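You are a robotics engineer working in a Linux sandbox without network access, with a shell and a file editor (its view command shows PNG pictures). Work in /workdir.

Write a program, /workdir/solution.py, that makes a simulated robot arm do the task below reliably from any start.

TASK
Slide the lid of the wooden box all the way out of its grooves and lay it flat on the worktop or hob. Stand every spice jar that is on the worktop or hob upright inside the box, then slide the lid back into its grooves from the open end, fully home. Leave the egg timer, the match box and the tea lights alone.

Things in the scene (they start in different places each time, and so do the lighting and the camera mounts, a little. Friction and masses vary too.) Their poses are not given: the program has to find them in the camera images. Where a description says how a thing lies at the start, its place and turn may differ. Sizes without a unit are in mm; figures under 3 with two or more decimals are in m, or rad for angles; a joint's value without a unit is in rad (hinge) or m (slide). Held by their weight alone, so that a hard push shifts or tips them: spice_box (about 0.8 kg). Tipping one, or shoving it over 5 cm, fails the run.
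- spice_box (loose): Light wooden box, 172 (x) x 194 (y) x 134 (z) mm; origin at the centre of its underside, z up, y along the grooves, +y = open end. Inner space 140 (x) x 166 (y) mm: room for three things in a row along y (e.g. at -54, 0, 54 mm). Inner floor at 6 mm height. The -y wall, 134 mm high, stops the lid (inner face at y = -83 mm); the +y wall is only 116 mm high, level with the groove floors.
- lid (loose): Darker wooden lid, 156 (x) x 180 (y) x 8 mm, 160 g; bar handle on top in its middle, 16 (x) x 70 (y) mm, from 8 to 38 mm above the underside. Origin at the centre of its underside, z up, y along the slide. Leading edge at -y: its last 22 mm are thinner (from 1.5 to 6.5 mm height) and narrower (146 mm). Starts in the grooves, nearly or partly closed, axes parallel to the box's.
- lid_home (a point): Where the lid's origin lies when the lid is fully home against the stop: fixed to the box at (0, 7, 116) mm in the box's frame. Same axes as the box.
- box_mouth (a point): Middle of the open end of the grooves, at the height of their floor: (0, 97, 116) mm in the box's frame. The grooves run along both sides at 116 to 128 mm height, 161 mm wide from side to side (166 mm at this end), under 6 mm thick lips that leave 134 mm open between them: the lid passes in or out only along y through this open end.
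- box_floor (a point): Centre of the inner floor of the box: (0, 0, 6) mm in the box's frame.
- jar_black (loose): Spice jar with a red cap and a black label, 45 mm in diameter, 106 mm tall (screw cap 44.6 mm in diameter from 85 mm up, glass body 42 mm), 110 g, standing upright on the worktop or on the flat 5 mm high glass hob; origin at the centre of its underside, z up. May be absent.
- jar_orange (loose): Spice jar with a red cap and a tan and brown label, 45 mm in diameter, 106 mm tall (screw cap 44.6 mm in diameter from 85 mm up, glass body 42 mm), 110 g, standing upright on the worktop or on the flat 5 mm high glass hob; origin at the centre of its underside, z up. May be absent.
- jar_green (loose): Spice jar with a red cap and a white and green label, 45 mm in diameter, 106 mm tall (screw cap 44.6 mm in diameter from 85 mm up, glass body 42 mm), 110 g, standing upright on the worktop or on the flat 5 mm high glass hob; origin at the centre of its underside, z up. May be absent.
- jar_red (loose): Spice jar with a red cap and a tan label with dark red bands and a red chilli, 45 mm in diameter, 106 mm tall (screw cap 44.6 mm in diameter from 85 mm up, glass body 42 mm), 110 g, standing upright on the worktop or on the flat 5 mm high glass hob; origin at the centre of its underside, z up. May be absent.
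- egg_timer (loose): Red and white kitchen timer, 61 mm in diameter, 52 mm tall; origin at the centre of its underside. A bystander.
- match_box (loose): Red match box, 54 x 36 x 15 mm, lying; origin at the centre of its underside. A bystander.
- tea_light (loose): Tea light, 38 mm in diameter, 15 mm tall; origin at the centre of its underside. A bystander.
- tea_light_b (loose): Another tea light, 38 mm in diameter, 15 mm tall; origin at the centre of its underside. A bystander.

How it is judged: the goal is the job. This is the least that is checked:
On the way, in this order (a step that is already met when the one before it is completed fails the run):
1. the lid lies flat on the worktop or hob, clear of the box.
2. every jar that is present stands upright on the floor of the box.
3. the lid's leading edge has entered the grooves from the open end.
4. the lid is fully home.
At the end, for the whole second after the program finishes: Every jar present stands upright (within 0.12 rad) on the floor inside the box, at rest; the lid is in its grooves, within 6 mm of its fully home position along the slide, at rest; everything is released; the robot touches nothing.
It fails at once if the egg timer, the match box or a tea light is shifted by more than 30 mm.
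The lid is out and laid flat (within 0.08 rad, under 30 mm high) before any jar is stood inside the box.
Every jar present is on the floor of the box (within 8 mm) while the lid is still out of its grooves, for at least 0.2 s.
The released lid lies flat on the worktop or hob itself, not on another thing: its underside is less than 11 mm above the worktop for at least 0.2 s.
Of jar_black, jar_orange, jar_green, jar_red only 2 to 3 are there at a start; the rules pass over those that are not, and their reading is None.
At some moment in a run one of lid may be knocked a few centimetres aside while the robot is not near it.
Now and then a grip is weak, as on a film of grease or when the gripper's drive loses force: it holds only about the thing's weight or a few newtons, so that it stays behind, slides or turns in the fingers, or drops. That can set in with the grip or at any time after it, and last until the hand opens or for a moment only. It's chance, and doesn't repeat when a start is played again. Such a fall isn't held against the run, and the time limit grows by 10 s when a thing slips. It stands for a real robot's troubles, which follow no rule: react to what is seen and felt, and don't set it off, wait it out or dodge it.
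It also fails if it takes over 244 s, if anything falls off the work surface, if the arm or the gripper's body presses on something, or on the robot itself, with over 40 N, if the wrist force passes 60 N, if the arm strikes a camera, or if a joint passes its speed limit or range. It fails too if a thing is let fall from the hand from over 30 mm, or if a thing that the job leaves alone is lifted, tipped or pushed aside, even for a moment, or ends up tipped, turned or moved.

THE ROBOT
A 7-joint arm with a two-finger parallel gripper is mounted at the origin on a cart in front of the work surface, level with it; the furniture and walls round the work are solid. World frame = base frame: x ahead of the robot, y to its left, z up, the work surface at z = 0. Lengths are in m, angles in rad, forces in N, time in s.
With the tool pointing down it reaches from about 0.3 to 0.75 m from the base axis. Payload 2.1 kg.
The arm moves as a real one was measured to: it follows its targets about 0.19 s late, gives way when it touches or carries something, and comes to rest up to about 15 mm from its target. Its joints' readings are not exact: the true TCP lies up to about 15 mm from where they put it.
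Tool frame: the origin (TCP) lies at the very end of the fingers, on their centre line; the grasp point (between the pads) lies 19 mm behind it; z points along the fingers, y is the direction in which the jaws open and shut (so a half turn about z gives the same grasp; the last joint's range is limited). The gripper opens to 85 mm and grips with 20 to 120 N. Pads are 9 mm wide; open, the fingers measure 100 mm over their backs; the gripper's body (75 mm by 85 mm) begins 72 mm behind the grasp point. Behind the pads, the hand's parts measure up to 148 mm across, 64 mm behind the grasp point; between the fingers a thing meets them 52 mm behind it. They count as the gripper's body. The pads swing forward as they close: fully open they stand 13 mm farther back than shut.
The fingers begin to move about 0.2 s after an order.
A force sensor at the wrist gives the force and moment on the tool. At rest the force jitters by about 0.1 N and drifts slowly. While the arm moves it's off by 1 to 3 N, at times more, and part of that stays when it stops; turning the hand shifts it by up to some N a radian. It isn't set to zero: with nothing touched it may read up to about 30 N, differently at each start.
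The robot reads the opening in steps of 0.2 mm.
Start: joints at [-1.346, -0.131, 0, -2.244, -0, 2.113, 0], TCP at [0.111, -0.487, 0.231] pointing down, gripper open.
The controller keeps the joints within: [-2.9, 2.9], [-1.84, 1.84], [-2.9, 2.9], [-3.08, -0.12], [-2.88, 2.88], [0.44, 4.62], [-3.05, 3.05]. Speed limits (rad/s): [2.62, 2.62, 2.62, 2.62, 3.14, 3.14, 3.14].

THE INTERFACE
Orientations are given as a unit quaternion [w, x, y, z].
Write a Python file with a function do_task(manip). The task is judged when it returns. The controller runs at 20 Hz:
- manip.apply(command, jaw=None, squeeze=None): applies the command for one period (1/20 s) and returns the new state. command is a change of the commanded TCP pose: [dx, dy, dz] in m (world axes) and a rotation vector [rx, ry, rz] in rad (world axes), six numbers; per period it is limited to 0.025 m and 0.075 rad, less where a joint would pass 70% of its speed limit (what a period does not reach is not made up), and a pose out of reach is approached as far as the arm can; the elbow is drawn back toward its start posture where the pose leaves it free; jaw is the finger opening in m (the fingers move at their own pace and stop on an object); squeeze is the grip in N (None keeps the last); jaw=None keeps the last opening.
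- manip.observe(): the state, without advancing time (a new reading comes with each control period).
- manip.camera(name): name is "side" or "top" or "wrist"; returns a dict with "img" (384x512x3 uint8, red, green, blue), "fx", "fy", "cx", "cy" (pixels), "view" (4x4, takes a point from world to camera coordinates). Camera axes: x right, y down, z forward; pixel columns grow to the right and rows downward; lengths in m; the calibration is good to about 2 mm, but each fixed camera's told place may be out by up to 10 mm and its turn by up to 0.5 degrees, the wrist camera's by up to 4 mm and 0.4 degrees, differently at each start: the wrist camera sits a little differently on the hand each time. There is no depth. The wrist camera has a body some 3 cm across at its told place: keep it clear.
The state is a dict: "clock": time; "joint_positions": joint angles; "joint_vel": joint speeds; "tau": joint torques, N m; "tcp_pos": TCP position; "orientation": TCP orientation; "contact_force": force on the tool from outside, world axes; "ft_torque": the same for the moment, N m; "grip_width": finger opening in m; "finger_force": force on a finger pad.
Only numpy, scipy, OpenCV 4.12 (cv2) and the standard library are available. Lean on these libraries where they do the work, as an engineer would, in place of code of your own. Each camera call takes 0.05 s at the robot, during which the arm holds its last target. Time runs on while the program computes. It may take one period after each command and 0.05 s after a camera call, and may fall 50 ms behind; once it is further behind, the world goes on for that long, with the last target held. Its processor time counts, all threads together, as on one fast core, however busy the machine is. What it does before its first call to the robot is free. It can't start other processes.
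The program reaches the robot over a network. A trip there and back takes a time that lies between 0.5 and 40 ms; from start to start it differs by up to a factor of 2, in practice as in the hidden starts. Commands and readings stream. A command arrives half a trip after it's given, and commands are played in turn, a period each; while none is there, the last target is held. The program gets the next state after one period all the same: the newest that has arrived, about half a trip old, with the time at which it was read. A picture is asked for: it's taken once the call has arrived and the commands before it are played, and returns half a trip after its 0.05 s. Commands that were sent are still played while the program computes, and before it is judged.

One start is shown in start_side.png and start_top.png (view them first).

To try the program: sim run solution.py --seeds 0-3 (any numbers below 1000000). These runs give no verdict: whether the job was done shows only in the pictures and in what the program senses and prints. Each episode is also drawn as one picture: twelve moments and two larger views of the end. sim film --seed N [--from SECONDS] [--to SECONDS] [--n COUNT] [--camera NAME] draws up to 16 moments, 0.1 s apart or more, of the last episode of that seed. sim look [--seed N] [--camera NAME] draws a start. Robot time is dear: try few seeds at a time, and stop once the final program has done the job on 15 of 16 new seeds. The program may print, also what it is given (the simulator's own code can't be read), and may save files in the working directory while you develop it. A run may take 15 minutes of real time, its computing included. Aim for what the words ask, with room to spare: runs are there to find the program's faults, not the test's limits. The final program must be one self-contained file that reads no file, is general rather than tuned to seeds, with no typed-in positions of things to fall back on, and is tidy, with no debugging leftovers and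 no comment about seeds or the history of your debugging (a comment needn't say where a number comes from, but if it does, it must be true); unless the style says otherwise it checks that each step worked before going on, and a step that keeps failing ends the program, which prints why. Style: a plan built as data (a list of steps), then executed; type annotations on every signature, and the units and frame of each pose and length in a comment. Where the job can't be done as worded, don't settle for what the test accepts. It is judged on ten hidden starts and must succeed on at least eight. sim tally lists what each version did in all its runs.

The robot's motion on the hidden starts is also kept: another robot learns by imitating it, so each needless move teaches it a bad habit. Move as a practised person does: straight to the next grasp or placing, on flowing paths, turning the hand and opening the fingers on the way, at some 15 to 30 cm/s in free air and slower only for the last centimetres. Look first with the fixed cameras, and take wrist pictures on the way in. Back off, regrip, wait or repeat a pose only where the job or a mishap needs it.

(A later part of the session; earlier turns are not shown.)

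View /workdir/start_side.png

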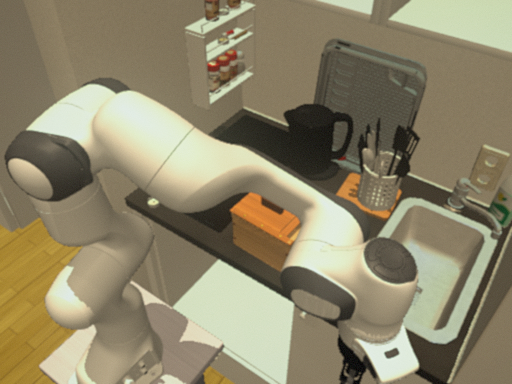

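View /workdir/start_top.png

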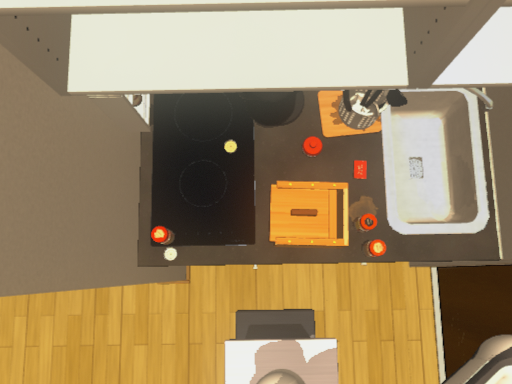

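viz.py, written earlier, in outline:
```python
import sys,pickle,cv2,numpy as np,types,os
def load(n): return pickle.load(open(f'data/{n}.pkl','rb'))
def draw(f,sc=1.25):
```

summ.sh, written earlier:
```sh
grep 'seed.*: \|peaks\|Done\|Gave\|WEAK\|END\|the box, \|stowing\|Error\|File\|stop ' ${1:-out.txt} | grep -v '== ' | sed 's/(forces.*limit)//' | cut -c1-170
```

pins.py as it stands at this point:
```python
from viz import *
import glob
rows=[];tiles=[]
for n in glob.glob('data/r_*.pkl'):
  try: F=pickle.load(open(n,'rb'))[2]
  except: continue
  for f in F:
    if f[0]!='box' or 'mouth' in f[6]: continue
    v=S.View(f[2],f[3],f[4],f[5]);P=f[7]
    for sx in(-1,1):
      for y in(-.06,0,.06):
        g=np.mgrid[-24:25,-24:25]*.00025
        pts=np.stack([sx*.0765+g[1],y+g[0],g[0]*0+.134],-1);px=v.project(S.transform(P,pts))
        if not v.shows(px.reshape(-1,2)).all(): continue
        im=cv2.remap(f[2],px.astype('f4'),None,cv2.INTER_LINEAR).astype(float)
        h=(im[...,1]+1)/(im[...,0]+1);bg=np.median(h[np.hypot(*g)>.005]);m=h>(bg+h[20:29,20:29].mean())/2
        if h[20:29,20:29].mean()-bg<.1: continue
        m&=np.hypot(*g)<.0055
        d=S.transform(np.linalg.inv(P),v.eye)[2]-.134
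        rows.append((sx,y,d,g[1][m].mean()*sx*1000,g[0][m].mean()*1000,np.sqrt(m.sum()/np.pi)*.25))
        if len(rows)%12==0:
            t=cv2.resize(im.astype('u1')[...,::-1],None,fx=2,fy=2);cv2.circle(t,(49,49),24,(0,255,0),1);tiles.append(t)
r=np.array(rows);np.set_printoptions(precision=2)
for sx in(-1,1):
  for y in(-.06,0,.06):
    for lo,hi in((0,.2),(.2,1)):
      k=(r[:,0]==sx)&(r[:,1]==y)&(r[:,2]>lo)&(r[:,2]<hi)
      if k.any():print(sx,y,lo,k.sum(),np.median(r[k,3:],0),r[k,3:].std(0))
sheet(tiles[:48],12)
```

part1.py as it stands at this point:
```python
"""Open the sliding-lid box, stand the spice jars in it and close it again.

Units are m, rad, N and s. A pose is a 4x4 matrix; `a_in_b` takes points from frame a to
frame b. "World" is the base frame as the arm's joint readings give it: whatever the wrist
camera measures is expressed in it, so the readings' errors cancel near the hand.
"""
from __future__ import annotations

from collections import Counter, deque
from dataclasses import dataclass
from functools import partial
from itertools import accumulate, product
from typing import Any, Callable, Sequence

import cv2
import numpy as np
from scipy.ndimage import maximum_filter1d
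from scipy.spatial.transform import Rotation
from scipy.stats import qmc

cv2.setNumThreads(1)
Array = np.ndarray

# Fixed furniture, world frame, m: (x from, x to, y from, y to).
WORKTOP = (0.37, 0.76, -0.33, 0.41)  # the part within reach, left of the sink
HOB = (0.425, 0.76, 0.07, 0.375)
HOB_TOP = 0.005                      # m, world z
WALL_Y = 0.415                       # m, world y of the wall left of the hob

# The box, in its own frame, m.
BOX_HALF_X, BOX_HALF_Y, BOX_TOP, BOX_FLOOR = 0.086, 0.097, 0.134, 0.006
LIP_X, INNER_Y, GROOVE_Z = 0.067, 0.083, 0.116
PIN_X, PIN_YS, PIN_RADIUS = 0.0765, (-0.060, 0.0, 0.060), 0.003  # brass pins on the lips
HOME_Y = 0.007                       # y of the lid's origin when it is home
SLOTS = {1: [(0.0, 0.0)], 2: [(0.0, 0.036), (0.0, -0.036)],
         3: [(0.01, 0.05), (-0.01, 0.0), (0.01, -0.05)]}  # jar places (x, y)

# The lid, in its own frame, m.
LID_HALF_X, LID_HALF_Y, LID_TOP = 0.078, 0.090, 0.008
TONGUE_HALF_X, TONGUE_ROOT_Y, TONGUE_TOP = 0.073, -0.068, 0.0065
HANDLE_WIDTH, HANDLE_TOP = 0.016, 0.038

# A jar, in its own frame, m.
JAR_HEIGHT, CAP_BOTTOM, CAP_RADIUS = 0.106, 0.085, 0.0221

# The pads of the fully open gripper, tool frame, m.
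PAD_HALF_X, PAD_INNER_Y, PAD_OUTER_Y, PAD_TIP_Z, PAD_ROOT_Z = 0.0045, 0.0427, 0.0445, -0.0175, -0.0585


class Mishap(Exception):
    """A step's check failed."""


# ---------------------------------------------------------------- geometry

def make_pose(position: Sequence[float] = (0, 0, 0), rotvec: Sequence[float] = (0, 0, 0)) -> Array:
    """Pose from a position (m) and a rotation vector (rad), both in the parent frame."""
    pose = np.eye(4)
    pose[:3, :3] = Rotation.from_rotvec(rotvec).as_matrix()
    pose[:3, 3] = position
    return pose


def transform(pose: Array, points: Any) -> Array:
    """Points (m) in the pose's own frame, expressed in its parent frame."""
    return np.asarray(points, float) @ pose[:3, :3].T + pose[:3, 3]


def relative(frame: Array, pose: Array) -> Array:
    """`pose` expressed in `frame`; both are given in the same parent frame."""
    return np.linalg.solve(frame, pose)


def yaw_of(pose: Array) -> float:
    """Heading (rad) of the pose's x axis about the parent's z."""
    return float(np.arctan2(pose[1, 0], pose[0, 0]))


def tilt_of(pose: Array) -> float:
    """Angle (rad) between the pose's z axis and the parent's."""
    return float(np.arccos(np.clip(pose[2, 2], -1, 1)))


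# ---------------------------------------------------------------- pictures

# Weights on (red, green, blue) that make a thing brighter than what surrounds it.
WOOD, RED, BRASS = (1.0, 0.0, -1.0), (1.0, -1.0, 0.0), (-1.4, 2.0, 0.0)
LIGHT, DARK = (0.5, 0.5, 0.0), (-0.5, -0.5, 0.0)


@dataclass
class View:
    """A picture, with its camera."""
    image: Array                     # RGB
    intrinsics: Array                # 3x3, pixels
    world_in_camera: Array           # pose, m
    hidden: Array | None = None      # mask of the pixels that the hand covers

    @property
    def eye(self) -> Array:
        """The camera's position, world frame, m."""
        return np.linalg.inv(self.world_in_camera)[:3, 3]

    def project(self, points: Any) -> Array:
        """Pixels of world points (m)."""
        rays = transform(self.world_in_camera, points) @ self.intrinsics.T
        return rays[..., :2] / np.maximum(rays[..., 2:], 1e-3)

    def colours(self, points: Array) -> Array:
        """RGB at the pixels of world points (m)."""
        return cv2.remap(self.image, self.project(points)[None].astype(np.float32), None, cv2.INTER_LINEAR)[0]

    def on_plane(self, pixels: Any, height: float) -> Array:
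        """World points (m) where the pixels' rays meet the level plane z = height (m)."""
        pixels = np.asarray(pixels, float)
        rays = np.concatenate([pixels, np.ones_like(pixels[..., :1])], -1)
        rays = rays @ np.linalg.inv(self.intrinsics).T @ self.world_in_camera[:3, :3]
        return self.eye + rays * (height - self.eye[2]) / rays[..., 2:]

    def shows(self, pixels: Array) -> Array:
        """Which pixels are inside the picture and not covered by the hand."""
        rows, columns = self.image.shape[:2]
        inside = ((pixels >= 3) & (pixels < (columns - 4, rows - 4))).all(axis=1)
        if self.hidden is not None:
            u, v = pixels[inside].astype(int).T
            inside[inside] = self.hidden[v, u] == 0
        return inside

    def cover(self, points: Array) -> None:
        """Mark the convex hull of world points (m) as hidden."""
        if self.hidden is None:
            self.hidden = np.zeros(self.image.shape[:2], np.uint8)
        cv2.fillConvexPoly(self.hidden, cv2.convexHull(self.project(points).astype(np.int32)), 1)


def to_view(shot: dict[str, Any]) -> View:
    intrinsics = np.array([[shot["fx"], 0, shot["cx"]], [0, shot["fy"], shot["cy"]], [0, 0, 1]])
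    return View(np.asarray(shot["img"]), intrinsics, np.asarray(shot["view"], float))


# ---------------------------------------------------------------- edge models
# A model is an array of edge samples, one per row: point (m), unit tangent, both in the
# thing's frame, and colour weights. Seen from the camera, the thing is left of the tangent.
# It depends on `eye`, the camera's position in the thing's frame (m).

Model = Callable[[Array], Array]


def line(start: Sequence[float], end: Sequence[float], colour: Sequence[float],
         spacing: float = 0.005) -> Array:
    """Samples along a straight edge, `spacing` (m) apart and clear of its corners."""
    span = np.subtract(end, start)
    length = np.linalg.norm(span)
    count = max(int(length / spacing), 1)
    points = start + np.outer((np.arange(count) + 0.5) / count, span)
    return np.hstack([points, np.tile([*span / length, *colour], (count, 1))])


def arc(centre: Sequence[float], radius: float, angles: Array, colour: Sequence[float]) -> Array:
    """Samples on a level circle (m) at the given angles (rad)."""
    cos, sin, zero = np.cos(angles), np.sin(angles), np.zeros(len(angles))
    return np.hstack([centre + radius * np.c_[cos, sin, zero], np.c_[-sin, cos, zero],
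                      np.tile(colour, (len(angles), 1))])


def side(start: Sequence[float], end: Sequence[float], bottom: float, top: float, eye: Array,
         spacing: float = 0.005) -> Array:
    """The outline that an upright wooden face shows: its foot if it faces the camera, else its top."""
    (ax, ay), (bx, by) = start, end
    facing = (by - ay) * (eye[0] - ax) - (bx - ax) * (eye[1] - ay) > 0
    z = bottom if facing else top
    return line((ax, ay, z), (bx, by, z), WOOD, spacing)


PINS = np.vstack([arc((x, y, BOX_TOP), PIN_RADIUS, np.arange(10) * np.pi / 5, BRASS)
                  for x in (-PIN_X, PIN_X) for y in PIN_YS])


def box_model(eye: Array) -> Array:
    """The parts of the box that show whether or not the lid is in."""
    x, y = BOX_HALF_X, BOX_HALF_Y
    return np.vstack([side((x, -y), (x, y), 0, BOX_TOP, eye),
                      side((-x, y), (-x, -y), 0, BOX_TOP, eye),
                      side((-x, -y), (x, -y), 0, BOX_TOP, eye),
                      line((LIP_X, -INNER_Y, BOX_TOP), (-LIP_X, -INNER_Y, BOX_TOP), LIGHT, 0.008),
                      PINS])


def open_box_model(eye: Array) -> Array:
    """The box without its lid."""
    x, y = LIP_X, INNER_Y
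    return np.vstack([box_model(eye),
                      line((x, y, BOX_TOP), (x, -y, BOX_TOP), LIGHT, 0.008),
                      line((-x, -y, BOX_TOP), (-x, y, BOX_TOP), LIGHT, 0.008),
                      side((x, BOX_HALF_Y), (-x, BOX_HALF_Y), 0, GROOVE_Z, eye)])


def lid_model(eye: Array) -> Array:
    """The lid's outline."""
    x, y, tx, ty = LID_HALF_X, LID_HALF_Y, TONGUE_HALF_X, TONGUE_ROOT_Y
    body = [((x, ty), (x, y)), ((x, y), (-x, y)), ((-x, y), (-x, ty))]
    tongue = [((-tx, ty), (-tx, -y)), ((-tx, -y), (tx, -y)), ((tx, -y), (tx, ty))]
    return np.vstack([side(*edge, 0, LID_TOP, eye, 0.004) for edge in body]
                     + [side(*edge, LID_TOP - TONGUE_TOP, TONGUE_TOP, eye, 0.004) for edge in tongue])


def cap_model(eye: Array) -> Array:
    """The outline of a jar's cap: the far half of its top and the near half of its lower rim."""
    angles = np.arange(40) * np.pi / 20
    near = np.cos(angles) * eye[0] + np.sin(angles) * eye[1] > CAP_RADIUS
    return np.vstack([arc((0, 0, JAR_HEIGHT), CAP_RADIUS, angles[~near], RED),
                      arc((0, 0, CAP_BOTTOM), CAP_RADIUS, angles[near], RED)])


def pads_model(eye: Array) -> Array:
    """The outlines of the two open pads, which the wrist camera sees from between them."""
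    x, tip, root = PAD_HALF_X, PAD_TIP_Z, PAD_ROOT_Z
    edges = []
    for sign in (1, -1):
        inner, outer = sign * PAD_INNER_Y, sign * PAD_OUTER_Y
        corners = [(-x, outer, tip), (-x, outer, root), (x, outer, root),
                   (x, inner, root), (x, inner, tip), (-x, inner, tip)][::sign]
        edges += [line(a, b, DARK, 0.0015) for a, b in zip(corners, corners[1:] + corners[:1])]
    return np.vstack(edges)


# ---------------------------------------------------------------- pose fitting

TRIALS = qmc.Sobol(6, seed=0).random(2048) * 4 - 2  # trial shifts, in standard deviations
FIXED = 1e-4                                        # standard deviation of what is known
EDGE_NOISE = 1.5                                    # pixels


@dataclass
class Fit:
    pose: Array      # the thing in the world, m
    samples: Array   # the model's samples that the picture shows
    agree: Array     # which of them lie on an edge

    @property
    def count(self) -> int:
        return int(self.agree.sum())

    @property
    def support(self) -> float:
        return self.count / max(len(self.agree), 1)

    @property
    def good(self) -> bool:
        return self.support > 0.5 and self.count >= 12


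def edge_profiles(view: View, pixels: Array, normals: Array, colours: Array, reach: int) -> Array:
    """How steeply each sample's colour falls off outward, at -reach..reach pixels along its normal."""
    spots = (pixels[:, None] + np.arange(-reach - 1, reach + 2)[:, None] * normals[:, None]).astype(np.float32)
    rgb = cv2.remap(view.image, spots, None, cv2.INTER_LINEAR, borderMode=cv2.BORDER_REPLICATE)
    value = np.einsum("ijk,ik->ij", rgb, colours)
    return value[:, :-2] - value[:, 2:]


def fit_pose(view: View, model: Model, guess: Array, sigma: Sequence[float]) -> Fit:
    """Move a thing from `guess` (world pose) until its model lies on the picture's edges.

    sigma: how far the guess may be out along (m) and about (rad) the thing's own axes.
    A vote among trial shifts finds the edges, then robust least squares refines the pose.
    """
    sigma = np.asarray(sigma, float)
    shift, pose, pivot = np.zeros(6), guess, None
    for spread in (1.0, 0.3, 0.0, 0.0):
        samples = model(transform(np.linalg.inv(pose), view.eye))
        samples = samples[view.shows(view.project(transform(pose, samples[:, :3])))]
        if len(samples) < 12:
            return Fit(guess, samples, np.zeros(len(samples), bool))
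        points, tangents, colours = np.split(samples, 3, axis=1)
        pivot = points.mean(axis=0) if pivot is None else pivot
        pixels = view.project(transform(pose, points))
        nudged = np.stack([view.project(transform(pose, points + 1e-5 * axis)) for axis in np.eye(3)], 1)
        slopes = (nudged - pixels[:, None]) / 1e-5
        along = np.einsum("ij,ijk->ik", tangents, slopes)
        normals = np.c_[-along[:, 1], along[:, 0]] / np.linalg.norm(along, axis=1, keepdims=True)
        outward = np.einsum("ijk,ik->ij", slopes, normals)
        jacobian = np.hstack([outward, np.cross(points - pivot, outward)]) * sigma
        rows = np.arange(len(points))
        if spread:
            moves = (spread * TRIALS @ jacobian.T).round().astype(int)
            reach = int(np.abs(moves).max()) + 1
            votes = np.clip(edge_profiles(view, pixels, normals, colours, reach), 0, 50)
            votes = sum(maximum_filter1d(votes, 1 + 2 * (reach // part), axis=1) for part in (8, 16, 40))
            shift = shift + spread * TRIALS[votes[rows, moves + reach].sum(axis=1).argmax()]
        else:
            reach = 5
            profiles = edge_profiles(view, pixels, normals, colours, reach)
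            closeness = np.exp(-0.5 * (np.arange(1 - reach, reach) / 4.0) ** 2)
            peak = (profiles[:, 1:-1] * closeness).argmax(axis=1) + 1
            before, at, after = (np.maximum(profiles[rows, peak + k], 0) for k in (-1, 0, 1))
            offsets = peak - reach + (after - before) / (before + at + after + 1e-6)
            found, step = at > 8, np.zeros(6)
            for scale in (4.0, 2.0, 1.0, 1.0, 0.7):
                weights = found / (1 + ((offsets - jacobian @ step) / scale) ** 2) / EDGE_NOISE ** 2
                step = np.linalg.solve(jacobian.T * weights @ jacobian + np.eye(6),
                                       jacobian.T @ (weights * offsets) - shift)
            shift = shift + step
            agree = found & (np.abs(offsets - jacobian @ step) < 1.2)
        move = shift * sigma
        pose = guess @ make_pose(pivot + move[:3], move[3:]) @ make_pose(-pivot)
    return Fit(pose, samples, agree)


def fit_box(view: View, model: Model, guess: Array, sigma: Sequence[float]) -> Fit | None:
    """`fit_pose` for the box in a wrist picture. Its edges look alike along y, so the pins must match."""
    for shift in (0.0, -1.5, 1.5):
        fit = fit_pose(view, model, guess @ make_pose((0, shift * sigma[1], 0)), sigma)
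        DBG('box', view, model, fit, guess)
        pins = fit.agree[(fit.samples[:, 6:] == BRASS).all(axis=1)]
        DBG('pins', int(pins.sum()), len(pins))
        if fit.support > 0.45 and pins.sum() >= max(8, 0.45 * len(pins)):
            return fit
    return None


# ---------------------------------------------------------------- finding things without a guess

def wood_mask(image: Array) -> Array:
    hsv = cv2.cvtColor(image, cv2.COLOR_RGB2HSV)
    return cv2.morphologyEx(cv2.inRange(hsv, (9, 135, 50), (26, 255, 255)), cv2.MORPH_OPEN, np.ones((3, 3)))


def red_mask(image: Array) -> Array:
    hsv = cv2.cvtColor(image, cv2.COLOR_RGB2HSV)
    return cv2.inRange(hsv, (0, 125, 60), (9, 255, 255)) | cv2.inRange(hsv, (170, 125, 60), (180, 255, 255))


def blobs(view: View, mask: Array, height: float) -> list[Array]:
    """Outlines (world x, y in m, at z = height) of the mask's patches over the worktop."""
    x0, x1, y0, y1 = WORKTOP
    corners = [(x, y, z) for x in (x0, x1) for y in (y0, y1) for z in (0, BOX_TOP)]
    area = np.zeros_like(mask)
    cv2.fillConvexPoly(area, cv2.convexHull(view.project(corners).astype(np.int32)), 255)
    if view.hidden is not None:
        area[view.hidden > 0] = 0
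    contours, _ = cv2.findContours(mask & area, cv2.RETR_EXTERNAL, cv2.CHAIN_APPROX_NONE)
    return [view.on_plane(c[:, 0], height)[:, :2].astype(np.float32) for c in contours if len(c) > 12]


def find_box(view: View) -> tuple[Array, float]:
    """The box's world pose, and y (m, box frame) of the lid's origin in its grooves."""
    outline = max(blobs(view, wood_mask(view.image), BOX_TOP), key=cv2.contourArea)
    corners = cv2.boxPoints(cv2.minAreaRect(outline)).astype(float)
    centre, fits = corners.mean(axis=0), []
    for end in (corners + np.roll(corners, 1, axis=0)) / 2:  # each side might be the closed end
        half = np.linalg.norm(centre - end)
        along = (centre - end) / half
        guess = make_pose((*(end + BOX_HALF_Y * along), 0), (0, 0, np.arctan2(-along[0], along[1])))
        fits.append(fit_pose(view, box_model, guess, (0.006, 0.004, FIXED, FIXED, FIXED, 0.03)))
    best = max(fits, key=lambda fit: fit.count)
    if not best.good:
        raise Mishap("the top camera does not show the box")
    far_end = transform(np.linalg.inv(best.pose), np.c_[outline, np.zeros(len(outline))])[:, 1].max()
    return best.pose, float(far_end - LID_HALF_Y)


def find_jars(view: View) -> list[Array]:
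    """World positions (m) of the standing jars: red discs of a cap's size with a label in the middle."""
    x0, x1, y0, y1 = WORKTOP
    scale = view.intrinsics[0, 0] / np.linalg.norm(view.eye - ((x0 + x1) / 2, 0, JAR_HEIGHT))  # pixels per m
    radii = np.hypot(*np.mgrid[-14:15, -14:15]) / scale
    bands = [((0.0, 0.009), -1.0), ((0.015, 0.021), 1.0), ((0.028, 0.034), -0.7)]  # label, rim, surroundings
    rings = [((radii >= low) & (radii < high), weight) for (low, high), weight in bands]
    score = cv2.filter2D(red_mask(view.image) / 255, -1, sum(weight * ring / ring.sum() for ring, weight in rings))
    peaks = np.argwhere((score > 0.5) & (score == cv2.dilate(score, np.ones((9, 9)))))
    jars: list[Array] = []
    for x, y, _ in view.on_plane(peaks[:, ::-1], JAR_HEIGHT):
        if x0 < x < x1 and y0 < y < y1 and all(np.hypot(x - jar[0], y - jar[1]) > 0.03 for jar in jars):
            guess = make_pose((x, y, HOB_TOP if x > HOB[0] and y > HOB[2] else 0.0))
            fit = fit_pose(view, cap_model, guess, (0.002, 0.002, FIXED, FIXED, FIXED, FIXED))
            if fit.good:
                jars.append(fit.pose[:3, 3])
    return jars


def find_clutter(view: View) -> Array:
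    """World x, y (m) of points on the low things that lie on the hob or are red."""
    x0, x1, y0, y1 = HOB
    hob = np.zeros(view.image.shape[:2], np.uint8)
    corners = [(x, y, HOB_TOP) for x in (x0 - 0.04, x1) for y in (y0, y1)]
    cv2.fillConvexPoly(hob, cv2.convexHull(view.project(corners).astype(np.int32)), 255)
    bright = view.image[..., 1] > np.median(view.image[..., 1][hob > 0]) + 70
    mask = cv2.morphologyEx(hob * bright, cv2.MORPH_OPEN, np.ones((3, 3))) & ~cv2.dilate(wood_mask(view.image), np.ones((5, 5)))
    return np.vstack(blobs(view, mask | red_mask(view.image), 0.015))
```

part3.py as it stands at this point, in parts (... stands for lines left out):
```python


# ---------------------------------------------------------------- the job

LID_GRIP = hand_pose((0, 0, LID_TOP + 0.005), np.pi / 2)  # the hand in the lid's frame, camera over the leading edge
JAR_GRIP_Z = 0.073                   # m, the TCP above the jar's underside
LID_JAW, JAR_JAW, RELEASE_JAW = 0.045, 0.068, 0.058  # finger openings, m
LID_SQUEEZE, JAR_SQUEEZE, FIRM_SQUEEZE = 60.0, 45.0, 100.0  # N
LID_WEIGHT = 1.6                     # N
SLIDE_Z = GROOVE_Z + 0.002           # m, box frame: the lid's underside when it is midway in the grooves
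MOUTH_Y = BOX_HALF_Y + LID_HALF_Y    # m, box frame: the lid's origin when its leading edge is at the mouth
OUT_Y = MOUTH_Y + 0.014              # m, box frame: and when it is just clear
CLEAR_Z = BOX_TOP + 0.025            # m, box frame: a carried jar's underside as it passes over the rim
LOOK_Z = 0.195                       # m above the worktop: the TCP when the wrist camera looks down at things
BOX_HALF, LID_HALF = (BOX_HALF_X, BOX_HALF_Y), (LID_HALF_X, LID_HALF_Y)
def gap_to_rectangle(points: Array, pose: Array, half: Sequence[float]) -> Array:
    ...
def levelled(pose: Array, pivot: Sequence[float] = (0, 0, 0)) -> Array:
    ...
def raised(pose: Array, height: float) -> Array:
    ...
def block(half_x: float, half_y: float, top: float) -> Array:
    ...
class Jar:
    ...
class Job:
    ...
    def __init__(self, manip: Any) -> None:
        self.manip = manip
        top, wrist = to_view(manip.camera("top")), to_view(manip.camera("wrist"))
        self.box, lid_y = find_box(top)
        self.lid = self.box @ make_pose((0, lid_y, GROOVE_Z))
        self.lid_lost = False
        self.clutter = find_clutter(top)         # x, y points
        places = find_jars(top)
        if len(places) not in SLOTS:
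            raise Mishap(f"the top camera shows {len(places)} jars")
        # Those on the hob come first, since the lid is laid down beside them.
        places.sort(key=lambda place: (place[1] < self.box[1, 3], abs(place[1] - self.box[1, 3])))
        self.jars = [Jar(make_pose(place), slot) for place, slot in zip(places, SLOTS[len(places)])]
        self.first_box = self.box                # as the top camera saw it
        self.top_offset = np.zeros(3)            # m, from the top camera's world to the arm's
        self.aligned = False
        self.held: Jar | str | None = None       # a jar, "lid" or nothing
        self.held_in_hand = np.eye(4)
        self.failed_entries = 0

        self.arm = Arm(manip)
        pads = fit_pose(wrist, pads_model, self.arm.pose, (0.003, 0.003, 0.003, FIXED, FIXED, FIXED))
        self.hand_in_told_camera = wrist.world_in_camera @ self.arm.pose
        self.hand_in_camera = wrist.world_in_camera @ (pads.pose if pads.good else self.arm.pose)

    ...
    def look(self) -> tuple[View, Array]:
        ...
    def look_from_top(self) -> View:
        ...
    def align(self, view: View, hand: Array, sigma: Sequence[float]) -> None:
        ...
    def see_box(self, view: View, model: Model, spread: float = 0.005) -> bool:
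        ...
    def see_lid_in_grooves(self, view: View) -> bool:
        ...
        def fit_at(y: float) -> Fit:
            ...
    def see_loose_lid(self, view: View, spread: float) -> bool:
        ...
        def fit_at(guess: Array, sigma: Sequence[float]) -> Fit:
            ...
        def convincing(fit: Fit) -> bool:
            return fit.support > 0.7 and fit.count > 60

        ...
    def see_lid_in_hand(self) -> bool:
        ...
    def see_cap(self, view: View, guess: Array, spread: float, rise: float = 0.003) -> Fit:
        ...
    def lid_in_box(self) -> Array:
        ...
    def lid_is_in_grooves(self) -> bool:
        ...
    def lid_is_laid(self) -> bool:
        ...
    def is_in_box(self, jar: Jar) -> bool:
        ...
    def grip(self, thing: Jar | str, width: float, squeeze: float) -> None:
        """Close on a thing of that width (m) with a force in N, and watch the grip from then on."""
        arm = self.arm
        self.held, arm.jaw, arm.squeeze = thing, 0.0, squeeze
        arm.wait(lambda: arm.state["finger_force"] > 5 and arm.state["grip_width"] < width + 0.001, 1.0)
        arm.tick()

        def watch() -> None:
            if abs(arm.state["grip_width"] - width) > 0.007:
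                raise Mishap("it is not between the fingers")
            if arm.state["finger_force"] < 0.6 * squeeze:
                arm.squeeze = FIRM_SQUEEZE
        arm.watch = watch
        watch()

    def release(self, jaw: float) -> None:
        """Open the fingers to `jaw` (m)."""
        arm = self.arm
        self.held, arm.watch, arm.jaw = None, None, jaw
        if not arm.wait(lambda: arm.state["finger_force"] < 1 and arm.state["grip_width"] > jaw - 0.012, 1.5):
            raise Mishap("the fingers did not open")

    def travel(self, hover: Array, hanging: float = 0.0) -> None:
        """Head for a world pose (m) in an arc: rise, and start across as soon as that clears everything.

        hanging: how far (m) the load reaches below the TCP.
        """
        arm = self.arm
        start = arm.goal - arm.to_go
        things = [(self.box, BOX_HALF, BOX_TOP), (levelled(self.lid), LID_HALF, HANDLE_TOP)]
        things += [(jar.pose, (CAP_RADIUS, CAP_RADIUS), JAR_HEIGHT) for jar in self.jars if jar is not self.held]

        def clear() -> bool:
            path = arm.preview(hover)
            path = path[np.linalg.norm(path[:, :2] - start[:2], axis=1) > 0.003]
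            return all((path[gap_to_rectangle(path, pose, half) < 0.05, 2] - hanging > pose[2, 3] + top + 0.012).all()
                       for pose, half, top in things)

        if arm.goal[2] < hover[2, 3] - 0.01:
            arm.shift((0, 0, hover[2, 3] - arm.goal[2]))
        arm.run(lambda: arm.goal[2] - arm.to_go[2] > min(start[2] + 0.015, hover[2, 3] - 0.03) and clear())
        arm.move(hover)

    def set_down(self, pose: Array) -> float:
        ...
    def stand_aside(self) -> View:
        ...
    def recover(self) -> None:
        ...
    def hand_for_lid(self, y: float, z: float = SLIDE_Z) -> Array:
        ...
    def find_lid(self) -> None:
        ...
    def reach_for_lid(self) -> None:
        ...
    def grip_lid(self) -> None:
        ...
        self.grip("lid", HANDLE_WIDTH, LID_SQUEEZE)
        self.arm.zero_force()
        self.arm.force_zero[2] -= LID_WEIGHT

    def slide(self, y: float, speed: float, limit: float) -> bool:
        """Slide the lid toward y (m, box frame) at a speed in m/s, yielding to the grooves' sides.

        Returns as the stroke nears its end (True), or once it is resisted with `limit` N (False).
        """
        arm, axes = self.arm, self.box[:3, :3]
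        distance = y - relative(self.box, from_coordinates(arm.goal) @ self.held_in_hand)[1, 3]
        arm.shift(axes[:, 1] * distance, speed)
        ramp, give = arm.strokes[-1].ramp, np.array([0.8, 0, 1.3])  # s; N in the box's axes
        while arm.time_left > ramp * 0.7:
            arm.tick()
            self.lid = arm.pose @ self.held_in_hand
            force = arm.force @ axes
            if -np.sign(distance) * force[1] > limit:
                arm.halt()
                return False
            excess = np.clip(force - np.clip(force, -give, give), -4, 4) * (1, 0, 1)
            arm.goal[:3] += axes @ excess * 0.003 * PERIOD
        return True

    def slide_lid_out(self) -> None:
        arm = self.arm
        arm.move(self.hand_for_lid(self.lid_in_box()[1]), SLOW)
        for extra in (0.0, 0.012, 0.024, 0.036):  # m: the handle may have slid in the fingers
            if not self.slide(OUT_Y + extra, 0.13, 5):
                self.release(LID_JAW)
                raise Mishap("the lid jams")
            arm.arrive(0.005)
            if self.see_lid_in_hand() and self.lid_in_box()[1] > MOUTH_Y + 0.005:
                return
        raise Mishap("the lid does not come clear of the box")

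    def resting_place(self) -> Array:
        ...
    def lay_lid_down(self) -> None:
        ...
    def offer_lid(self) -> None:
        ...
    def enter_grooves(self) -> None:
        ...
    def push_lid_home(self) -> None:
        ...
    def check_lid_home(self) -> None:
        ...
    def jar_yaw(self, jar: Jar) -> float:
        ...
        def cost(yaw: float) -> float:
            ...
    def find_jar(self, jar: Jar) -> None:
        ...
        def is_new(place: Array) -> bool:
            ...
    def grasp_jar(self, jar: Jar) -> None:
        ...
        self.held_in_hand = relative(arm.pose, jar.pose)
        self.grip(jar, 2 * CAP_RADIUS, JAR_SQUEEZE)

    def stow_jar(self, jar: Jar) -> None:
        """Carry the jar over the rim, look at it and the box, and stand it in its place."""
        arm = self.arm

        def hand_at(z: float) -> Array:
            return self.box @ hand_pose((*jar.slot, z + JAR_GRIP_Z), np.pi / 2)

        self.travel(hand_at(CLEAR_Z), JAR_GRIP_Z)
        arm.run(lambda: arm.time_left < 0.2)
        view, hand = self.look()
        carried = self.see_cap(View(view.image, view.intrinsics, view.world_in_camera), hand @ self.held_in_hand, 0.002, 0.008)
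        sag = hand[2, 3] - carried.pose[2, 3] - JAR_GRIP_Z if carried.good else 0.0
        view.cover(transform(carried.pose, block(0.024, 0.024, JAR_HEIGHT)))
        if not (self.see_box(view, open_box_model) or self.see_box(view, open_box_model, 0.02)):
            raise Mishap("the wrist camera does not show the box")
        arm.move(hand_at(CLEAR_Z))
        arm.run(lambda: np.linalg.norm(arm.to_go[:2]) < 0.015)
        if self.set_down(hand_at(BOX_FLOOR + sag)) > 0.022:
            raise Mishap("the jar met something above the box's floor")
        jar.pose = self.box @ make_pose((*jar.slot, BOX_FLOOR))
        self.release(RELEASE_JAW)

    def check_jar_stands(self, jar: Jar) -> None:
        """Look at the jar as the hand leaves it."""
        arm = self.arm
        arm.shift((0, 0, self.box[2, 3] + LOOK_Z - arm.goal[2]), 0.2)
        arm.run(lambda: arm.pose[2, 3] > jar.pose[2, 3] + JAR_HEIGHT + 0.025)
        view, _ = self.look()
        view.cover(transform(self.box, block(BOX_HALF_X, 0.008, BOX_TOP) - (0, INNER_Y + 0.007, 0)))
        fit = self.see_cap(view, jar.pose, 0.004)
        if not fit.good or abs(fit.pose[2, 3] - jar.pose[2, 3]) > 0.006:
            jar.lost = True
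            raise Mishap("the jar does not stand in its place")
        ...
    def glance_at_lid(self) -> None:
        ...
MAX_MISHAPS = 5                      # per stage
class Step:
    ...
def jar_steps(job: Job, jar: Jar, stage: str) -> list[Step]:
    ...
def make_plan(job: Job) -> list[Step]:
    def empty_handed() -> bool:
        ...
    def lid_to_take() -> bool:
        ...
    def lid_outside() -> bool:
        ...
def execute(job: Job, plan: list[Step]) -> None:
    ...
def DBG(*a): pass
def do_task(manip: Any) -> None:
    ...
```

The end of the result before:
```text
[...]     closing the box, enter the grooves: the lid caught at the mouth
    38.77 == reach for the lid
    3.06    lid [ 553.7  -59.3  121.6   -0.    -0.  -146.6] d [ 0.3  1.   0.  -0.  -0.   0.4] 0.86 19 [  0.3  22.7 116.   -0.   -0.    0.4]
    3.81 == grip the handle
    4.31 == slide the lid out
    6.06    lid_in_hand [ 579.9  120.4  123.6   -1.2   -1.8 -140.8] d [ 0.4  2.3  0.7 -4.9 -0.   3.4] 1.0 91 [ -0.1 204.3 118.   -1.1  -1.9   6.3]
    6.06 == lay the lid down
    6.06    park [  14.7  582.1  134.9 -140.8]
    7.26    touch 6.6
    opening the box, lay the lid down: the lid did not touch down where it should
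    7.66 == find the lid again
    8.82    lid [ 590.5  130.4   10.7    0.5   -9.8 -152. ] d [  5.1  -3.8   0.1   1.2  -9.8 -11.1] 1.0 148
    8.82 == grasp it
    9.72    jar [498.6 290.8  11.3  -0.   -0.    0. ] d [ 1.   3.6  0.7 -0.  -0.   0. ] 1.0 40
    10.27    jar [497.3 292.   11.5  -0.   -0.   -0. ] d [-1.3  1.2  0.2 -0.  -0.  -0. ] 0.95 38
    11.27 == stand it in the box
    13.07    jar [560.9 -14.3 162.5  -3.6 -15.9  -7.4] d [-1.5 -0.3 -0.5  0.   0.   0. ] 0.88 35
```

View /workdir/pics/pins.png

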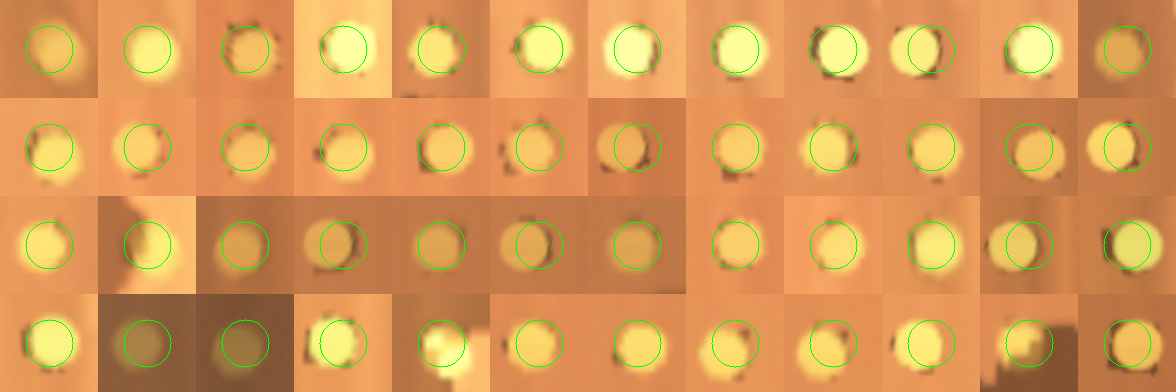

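```bash
cd /workdir; sed -i 's/PIN_X, PIN_YS, PIN_RADIUS = 0.0765/PIN_X, PIN_YS, PIN_RADIUS = 0.078/' part1.py; cat > refit.py <<'E'
from viz import *
import glob
S.DBG=lambda *a:None
out=[]
for n in sorted(glob.glob('data/r_*.pkl')):
  F=pickle.load(open(n,'rb'))[2];seen=set()
  for f in F:
    if f[0]!='box' or 'mouth' in f[6] or f[1] in seen: continue
    seen.add(f[1]);v=S.View(f[2],f[3],f[4],f[5])
    fit=S.fit_pose(v,getattr(S,f[6]),f[7],(.003,.003,.002,.004,.004,.006))
    p=fit.agree[(fit.samples[:,6:]==S.BRASS).all(1)]
    out.append((round(p.sum()/max(len(p),1),2),len(p),round(fit.support,2),round((fit.pose-f[7])[2,3]*1000,1),n[5:-4],f[1]))
out.sort();print(len(out),np.median([o[3] for o in out]));print(*out[:16],out[40],out[80],sep='\n')
E
python3 refit.py; python3 viz.py r_7985715 l 10.6 13.8 3; python3 viz.py r_7558018 l 5.9 7.5 2; python3 viz.py r_6356733 l 10.3 11 1; python3 - <<'E'
from viz import *
A=load('r_7985715')[2];B=load('r_6949682')[2]
sheet([draw(x) for x in A if x[0]=='jar' and 12<x[1]<18]+[draw(B[4]),draw(B[7])])
E
```

View /workdir/pics/v.png

```text
156 -0.5
(np.float64(0.0), 50, 0.36, np.float64(-0.0), 'r_6631675', 42.59)
(np.float64(0.02), 50, 0.52, np.float64(-0.0), 'r_7985715', 2.86)
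(np.float64(0.06), 50, 0.55, np.float64(-0.1), 'r_3692292', 2.81)
(np.float64(0.08), 48, 0.56, np.float64(-0.0), 'r_6104606', 2.76)
(np.float64(0.08), 60, 0.43, np.float64(-0.0), 'r_3692292', 14.63)
(np.float64(0.12), 50, 0.55, np.float64(-0.1), 'r_3692292', 3.17)
(np.float64(0.4), 10, 0.83, np.float64(-0.1), 'r_2231484', 24.94)
(np.float64(0.5), 20, 0.44, np.float64(-0.6), 'r_6507736', 57.17)
(np.float64(0.5), 20, 0.45, np.float64(-0.6), 'r_7985715', 56.8)
(np.float64(0.57), 30, 0.78, np.float64(-0.4), 'r_3692292', 33.42)
(np.float64(0.58), 36, 0.81, np.float64(-0.6), 'r_3381842', 18.79)
(np.float64(0.63), 30, 0.73, np.float64(-0.9), 'r_6507736', 24.28)
(np.float64(0.65), 20, 0.88, np.float64(-0.5), 'r_2231484', 18.43)
(np.float64(0.65), 40, 0.78, np.float64(-0.8), 'r_6356733', 29.32)
(np.float64(0.65), 40, 0.78, np.float64(-0.8), 'r_6356733', 29.37)
(np.float64(0.68), 34, 0.85, np.float64(-0.7), 'r_7558018', 25.89)
(np.float64(0.88), 60, 0.8, np.float64(-1.0), 'r_7558018', 41.46)
(np.float64(0.93), 60, 0.97, np.float64(-0.3), 'r_933908', 3.01)
10.67 [ 458  330   84    0   -2 1061] e [ 1  1  0  0 -2  0] F [-0.7 -0.6  5.2] w 42.7 ff 46
10.82 [ 459  331   85    1   -5 1062] e [ 2  2 -8  1 -5  0] F [ 0.5 -0.5 -0.4] w 43.7 ff 17
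10.97 [ 460  329   99   -2   -9 1061] e [  3   2 -22  -2  -9  -3] F [-0.2  0.7 -0.4] w 44.1 ff 4
11.12 [ 464  323  133   -7  -13 1068] e [  2  10 -27  -7 -13 -19] F [0.9 1.3 1.3] w 37.9 ff 103
11.27 [ 472  298  174  -10  -17 1105] e [  1  18 -25 -10 -17 -34] F [ 0.7 -0.1  0.7] w 37.9 ff 103
11.42 [ 482  259  212   -9  -20 1156] e [  1  17 -15  -9 -20 -42] F [0.2 0.7 2.3] w 37.9 ff 103
11.57 [ 493  220  234   -6  -23 1213] e [  1  15  -3  -6 -23 -45] F [ 1.2 -0.7  2.3] w 37.9 ff 103
11.72 [ 503  182  238   -6  -19 1273] e [  0  15   0  -6 -19 -44] F [ 0.9 -0.9  1.3] w 37.9 ff 103
11.87 [ 512  145  236   -7  -11 1334] e [ -1  15  -1  -7 -11 -43] F [0.1 1.1 0.1] w 37.9 ff 103
12.02 [ 520  108  235   -6   -6 1394] e [ -3  16  -2  -6  -6 -41] F [-0.5 -0.7  1.7] w 37.9 ff 103
12.17 [ 527   70  235   -6   -2 1455] e [ -8  15  -2  -6  -2 -40] F [-0.3  0.3 -0.1] w 37.9 ff 103
12.32 [ 534   33  236   -5   -2 1516] e [-11  16  -1  -5  -2 -39] F [0.4 0.1 0.8] w 37.9 ff 103
12.47 [ 544   -3  237   -2   -5 1576] e [-11  17   0  -2  -5 -37] F [ 0.  -1.4  0.7] w 37.9 ff 103
12.62 [ 553  -34  237   -1   -6 1625] e [ -9  10   0  -1  -6 -26] F [-0.2 -1.6  1.5] w 37.9 ff 103
12.82 [ 559  -49  234   -1   -3 1655] e [-5  1  2 -1 -3 -7] F [0.4 0.9 0.8] w 37.9 ff 103
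12.97 [ 560  -48  222    0    7 1661] e [-4  2 12  0  7  0] F [-0.9  1.8  0.8] w 37.9 ff 103
13.12 [ 562  -48  198   -1   12 1665] e [-2  2 15 -1 12  3] F [-0.4  1.1  0. ] w 37.9 ff 103
13.28 [ 563  -49  171   -2   14 1665] e [-1  1 14 -2 14  4] F [-0.2  1.  -0.6] w 37.9 ff 103
13.43 [ 563  -49  143   -2   13 1665] e [-1  1 14 -2 13  4] F [-0.7 -0.5 -0.9] w 37.9 ff 103
13.57 [ 563  -50  116   -2   12 1665] e [-1  1 12 -2 12  4] F [ 0.1  0.5 -1.3] w 37.9 ff 103
13.72 [ 565  -48  110   -1    4 1666] e [ 2  1 -1  2 -7  1] F [-1.9  0.8  5.5] w 37.9 ff 104
5.96 [ 579  117  136    3   -3 1427] e [-1  0  0  3 -3  3] F [0.8 0.3 0. ] w 13.6 ff 59
6.11 [ 580  119  136    3   -1 1425] e [ 0  1 -1  3 -1  1] F [ 0.9 -0.7  0.3] w 13.6 ff 59
6.21 [ 581  120  136    3    0 1423] e [ 0 -6  1  0  0 -2] F [-0.7 -1.3  0.8] w 15.5 ff 14
6.31 [ 581  127  134    4    2 1424] e [ 0 -5  6 -1  2 -3] F [-0.1 -0.2  0.8] w 11.5 ff 102
6.41 [ 580  131  125    3    8 1426] e [-2 -1 13 -2  9 -1] F [-0.1 -0.3  0.4] w 11.5 ff 102
6.51 [ 580  132  111    2   10 1425] e [-1 -1 16 -3 11 -2] F [-0.7 -1.2  0.2] w 11.5 ff 102
6.61 [ 580  132   93    1   13 1424] e [-1 -1 16 -4 13 -2] F [ 0.3  0.2 -0.2] w 11.5 ff 102
6.71 [ 580  131   74    1   13 1424] e [-1 -1 15 -4 14 -3] F [-0.6 -1.2  1. ] w 11.5 ff 102
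6.81 [ 580  131   55    1   13 1423] e [-1 -2 13 -4 14 -3] F [-0.2 -0.3  0.4] w 11.5 ff 102
6.91 [ 580  131   39    1   15 1424] e [-2 -2  7 -4 15 -3] F [-0.2  0.6 -0.3] w 11.5 ff 102
7.01 [ 580  131   31    2   13 1424] e [-1 -2  3 -3 14 -3] F [-1.3 -0.6  3.7] w 11.5 ff 103
7.11 [ 583  132   30    4    2 1425] e [ 2 -1  5 -1  3 -2] F [-0.6 -0.4  3.5] w 11.5 ff 103
7.21 [ 585  132   30    3   -3 1426] e [ 3  0  8 -2 -3 -1] F [-1.1 -0.9  3.5] w 11.5 ff 102
7.31 [ 585  133   29    3   -8 1427] e [ 0  0 -1  0 -2  0] F [-1.4 -1.3  5.4] w 11.5 ff 103
7.41 [ 586  133   29    2  -11 1428] e [ 1  0  0 -1 -5  1] F [-0.9 -1.   4.8] w 11.5 ff 103
10.32 [ 563  293   84   -4   -4 1418] e [ 2  0 -1 -4 -4  2] F [-0.1 -0.6  0.8] w 42.7 ff 46
10.38 [ 563  293   84   -4   -4 1418] e [ 2  0 -2 -4 -4  2] F [ 0.2 -0.6  1. ] w 42.7 ff 46
10.43 [ 563  293   84   -4   -5 1418] e [ 2  0 -4 -4 -5  2] F [ 0.1 -0.9 -0. ] w 42.7 ff 46
10.47 [ 564  293   85   -4   -7 1418] e [ 3  0 -8 -4 -7  2] F [-0.1 -1.2 -0.6] w 43.9 ff 15
10.53 [ 565  293   88   -2  -10 1417] e [  3   1 -13  -2 -10   1] F [-0.3 -1.2  0.2] w 44.4 ff 4
10.57 [ 565  293   93   -2  -11 1416] e [  3   1 -17  -2 -11   0] F [-0.2 -1.  -0.5] w 44.4 ff 2
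10.62 [ 565  293  101   -2  -11 1414] e [  3   2 -21  -2 -11  -2] F [-0.3 -0.9 -0.3] w 44.4 ff 2
10.68 [ 565  292  111   -2  -11 1411] e [  4   4 -24  -2 -11  -5] F [-1.2 -0.5 -0.6] w 44.4 ff 1
10.72 [ 565  290  123   -2  -12 1410] e [  4   7 -25  -2 -12  -6] F [-0.8 -0.1  1.3] w 38.8 ff 0
10.78 [ 566  286  137   -3  -14 1409] e [  5  11 -24  -3 -14  -7] F [-1.   0.2  2.5] w 26.8 ff 0
10.82 [ 566  280  150   -4  -16 1409] e [  6  13 -23  -4 -16  -7] F [-1.7 -0.6  0.7] w 14.6 ff 0
10.88 [ 566  272  165   -5  -16 1409] e [  7  12 -22  -5 -16  -7] F [-1.8 -0.4  0.5] w 2.5 ff 0
10.93 [ 566  264  179   -5  -17 1407] e [  7   9 -20  -5 -17  -9] F [ 0.4 -0.1  1.2] w 0.0 ff 0
10.97 [ 566  258  193   -5  -18 1405] e [  7   4 -16  -5 -18 -11] F [ 0.6 -0.8  1.4] w 0.0 ff 0
```

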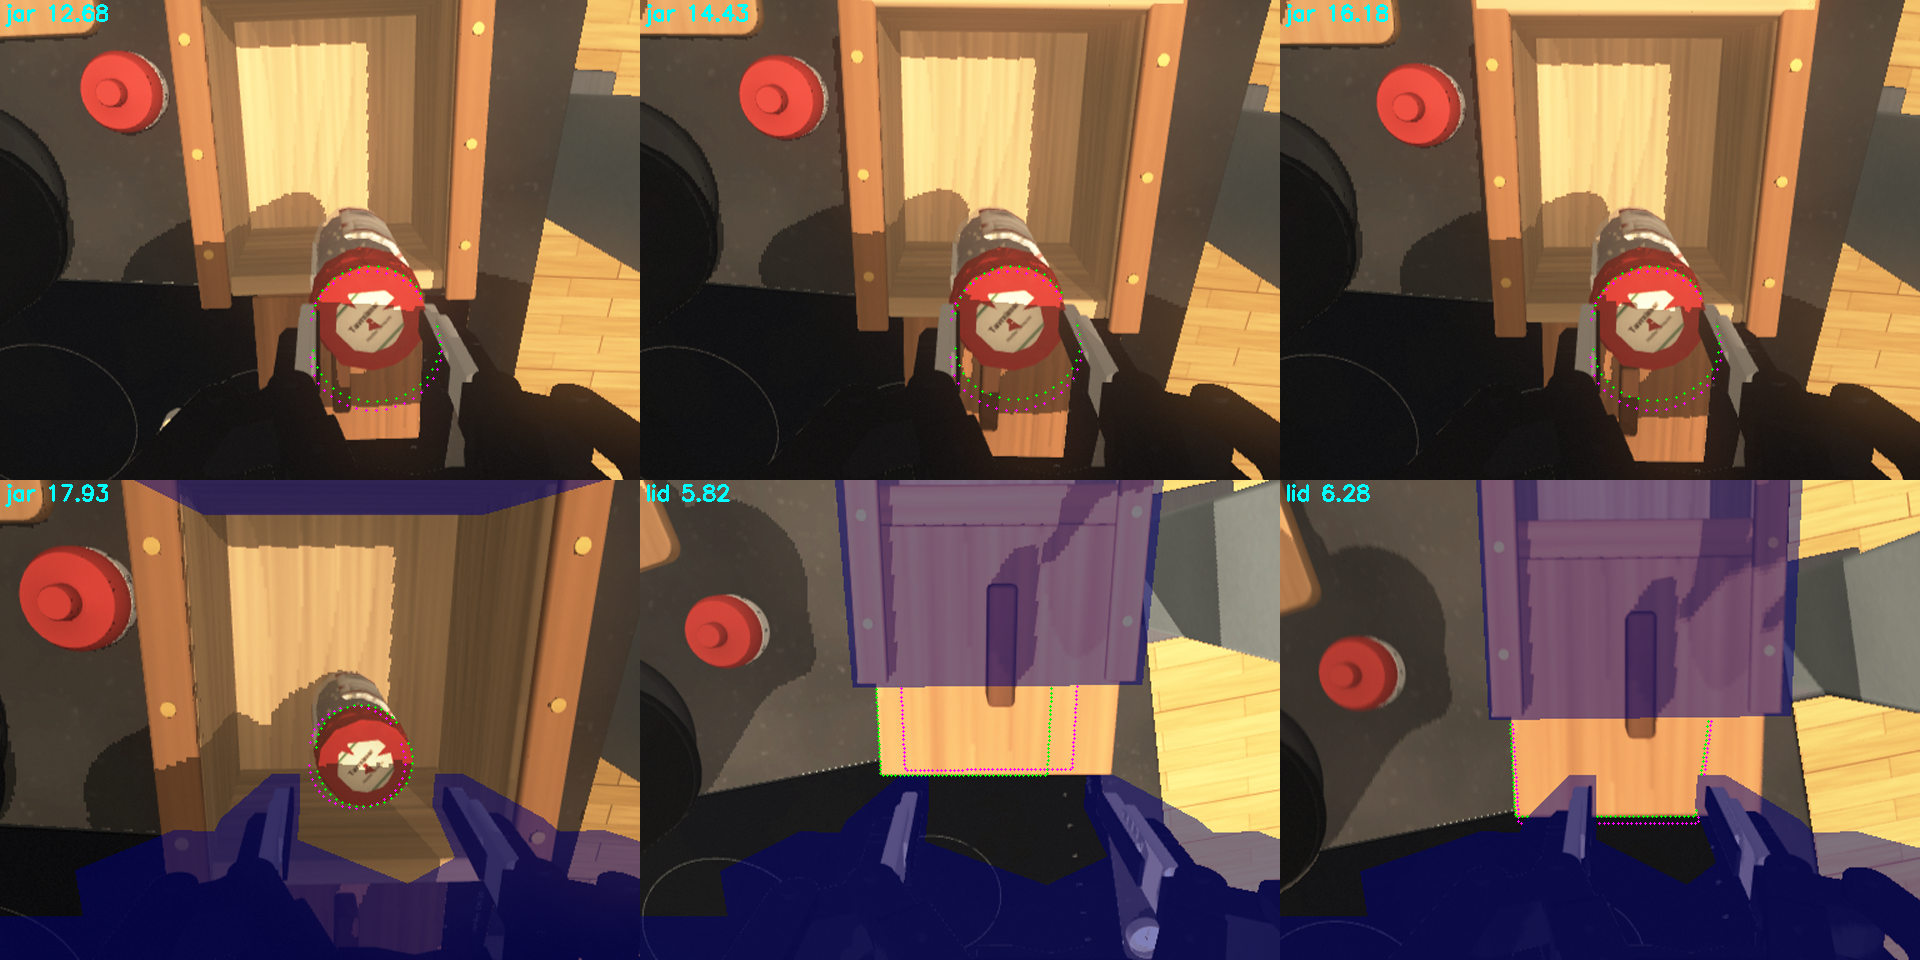

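```bash
cd /workdir; cat > ed.py <<'E'
class F:
    def __init__(s,n): s.n=n; s.s=open(n).read()
    def rep(s,a,b):
        assert s.s.count(a)==1,(s.s.count(a),a); s.s=s.s.replace(a,b)
    def between(s,a,b,t):
        i=s.s.index(a);j=s.s.index(b,i); s.s=s.s[:i]+t+s.s[j:]
    def save(s): open(s.n,'w').write(s.s)
E
python3 - <<'E'
from ed import F
f=F('part1.py')
f.rep("fit.support > 0.45 and pins.sum() >= max(8, 0.45 * len(pins))","fit.support > 0.35 and pins.sum() >= max(6, 0.3 * len(pins))")
f.rep("        DBG('pins', int(pins.sum()), len(pins))\n","")
f.save()
f=F('part3.py')
f.rep("LID_SQUEEZE, JAR_SQUEEZE, FIRM_SQUEEZE = 60.0, 45.0, 100.0  # N","LID_SQUEEZE, JAR_SQUEEZE = 60.0, 45.0  # N\nMAX_SAG = 0.03                       # m that a jar can slide down and still be held")
f.rep('''            if abs(arm.state["grip_width"] - width) > 0.007:
                raise Mishap("it is not between the fingers")
            if arm.state["finger_force"] < 0.6 * squeeze:
                arm.squeeze = FIRM_SQUEEZE
        arm.watch = watch
''','''            if abs(arm.state["grip_width"] - width) > 0.008:
                raise Mishap("it is not between the fingers")
            self.grip_faltered |= arm.state["finger_force"] < 0.6 * squeeze
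        self.grip_faltered, arm.watch = False, watch
''')
f.rep("        self.failed_entries = 0\n","        self.grip_faltered = False               # since it was taken\n        self.failed_entries = 0\n")
f.rep('''            return fit.support > 0.7 and fit.count > 60
''','''            core = transform(fit.pose, block(LID_HALF_X - 0.015, LID_HALF_Y - 0.015, 0))
            return fit.support > 0.8 and fit.count > 50 and gap_to_rectangle(core, self.box, BOX_HALF).min() > 0
''')
f.between('''    def travel(self''','''        arm = self.arm''','''    def hanging(self) -> float:
        """How far (m) the load may reach below the TCP."""
        return JAR_GRIP_Z + MAX_SAG * self.grip_faltered if isinstance(self.held, Jar) else 0.0

    def travel(self, hover: Array) -> None:
        """Head for a world pose (m) in an arc: rise, and start across as soon as that clears everything."""
''')
f.rep('''            return all((path[gap_to_rectangle(path, pose, half) < 0.05, 2] - hanging > pose[2, 3] + top + 0.012).all()
''','''            lowest = path[:, 2] - self.hanging()
            return all((lowest[gap_to_rectangle(path, pose, half) < 0.05] > pose[2, 3] + top + 0.012).all()
''')
f.rep('''            if -np.sign(distance) * force[1] > limit:
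                arm.halt()
                return False
''','''            if -np.sign(distance) * force[1] > limit:
                arm.halt()
                return False
            if distance > 0 and self.grip_faltered and self.lid_in_box()[1] < BOX_HALF_Y + 0.02:
                arm.brake()  # the grooves still carry the lid; beyond here the fingers would have to
                arm.run()
                return False
''')
f.rep("or once it is resisted with `limit` N (False).","or once it is resisted with `limit` N or the\n        grip falters early on the way out (False).")
f.rep('raise Mishap("the lid jams")','raise Mishap("the grip is weak" if self.grip_faltered else "the lid jams")')
f.between('''        def hand_at(z''','''        jar.pose = self.box @ make_pose((*jar.slot, BOX_FLOOR))''','''        def hand_at(z: float) -> Array:
            """The hand's world pose with the jar over its place, its underside at z (m, box frame)."""
            return self.box @ hand_pose((*jar.slot, z), np.pi / 2) @ make_pose(-self.held_in_hand[:3, 3])

        self.travel(hand_at(CLEAR_Z))
        if arm.run(lambda: self.grip_faltered or arm.time_left < 0.2) and self.grip_faltered:
            arm.shift((0, 0, MAX_SAG - 0.01), 0.08)
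            arm.run(lambda: arm.time_left < 0.2)
        view, hand = self.look()
        bare = View(view.image, view.intrinsics, view.world_in_camera)
        for sag in (0.0, 0.013, 0.026):
            carried = self.see_cap(bare, raised(hand @ self.held_in_hand, -sag), 0.002, 0.004)
            if carried.support > 0.6:
                self.held_in_hand = relative(hand, carried.pose)
                break
        view.cover(transform(hand @ self.held_in_hand, block(0.023, 0.023, JAR_HEIGHT)))
        if not (self.see_box(view, open_box_model) or self.see_box(view, open_box_model, 0.015)):
            raise Mishap("the wrist camera does not show the box")
        above = hand_at(CLEAR_Z)
        arm.move(raised(above, arm.goal[2] - above[2, 3]))
        arm.run(lambda: np.linalg.norm(arm.to_go[:2]) < 0.015)
        if self.set_down(hand_at(BOX_FLOOR)) > MAX_SAG + 0.01:
            raise Mishap("the jar met something above the box's floor")
''')
f.save()
E
sim run dev.py --seeds 1,10,11,14 > out.txt; sh summ.sh
```

```text
seed 1: ran (42.01 s, 0.12 s of it while the program computed)
  peaks : {'wrist_N': 5.96, 'joint_speed': 0.25}
    stowing jar 3, stand it in the box: it is not between the fingers
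    39.38    stop [  0.    5.2 117.5]
    Done: 3 jars stand in the box and the lid is home.
    WEAK 10.48 25.0 89 [20, 15, 15, 15, 15, 15, 15, 15, 15, 15, 15, 15]
    END 40.5833 r_304694
seed 10: ran (38.43 s)
  peaks : {'wrist_N': 5.78, 'joint_speed': 0.24}
    35.88    stop [ -0.6   4.  118.7]
    Done: 3 jars stand in the box and the lid is home.
    END 37.075 r_9917137
seed 11: ran (31.03 s, 0.06 s of it while the program computed)
  peaks : {'wrist_N': 6.24, 'joint_speed': 0.24}
    28.42    stop [ -1.1   5.2 118.7]
    Done: 2 jars stand in the box and the lid is home.
    END 29.6167 r_9902094
seed 14: ran (39.28 s, 0.06 s of it while the program computed)
  peaks : {'wrist_N': 5.08, 'joint_speed': 0.38}
    opening the box, reach for the lid: the wrist camera does not show the box
    opening the box, slide the lid out: the grip is weak
    opening the box, reach for the lid: the lid is not where it was
    closing the box, bring the lid to the mouth: it is not between the fingers
    36.67    stop [  0.1   3.7 117. ]
    Done: 2 jars stand in the box and the lid is home.
    WEAK 4.82 29.21 13 [17, 11, 10, 5]
    END 37.875 r_81861
seed 1 drawn, picture: /workdir/pics/film_50_1.png
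seed 10 drawn, picture: /workdir/pics/film_50_10.png
seed 11 drawn, picture: /workdir/pics/film_50_11.png
seed 14 drawn, picture: /workdir/pics/film_50_14.png
```

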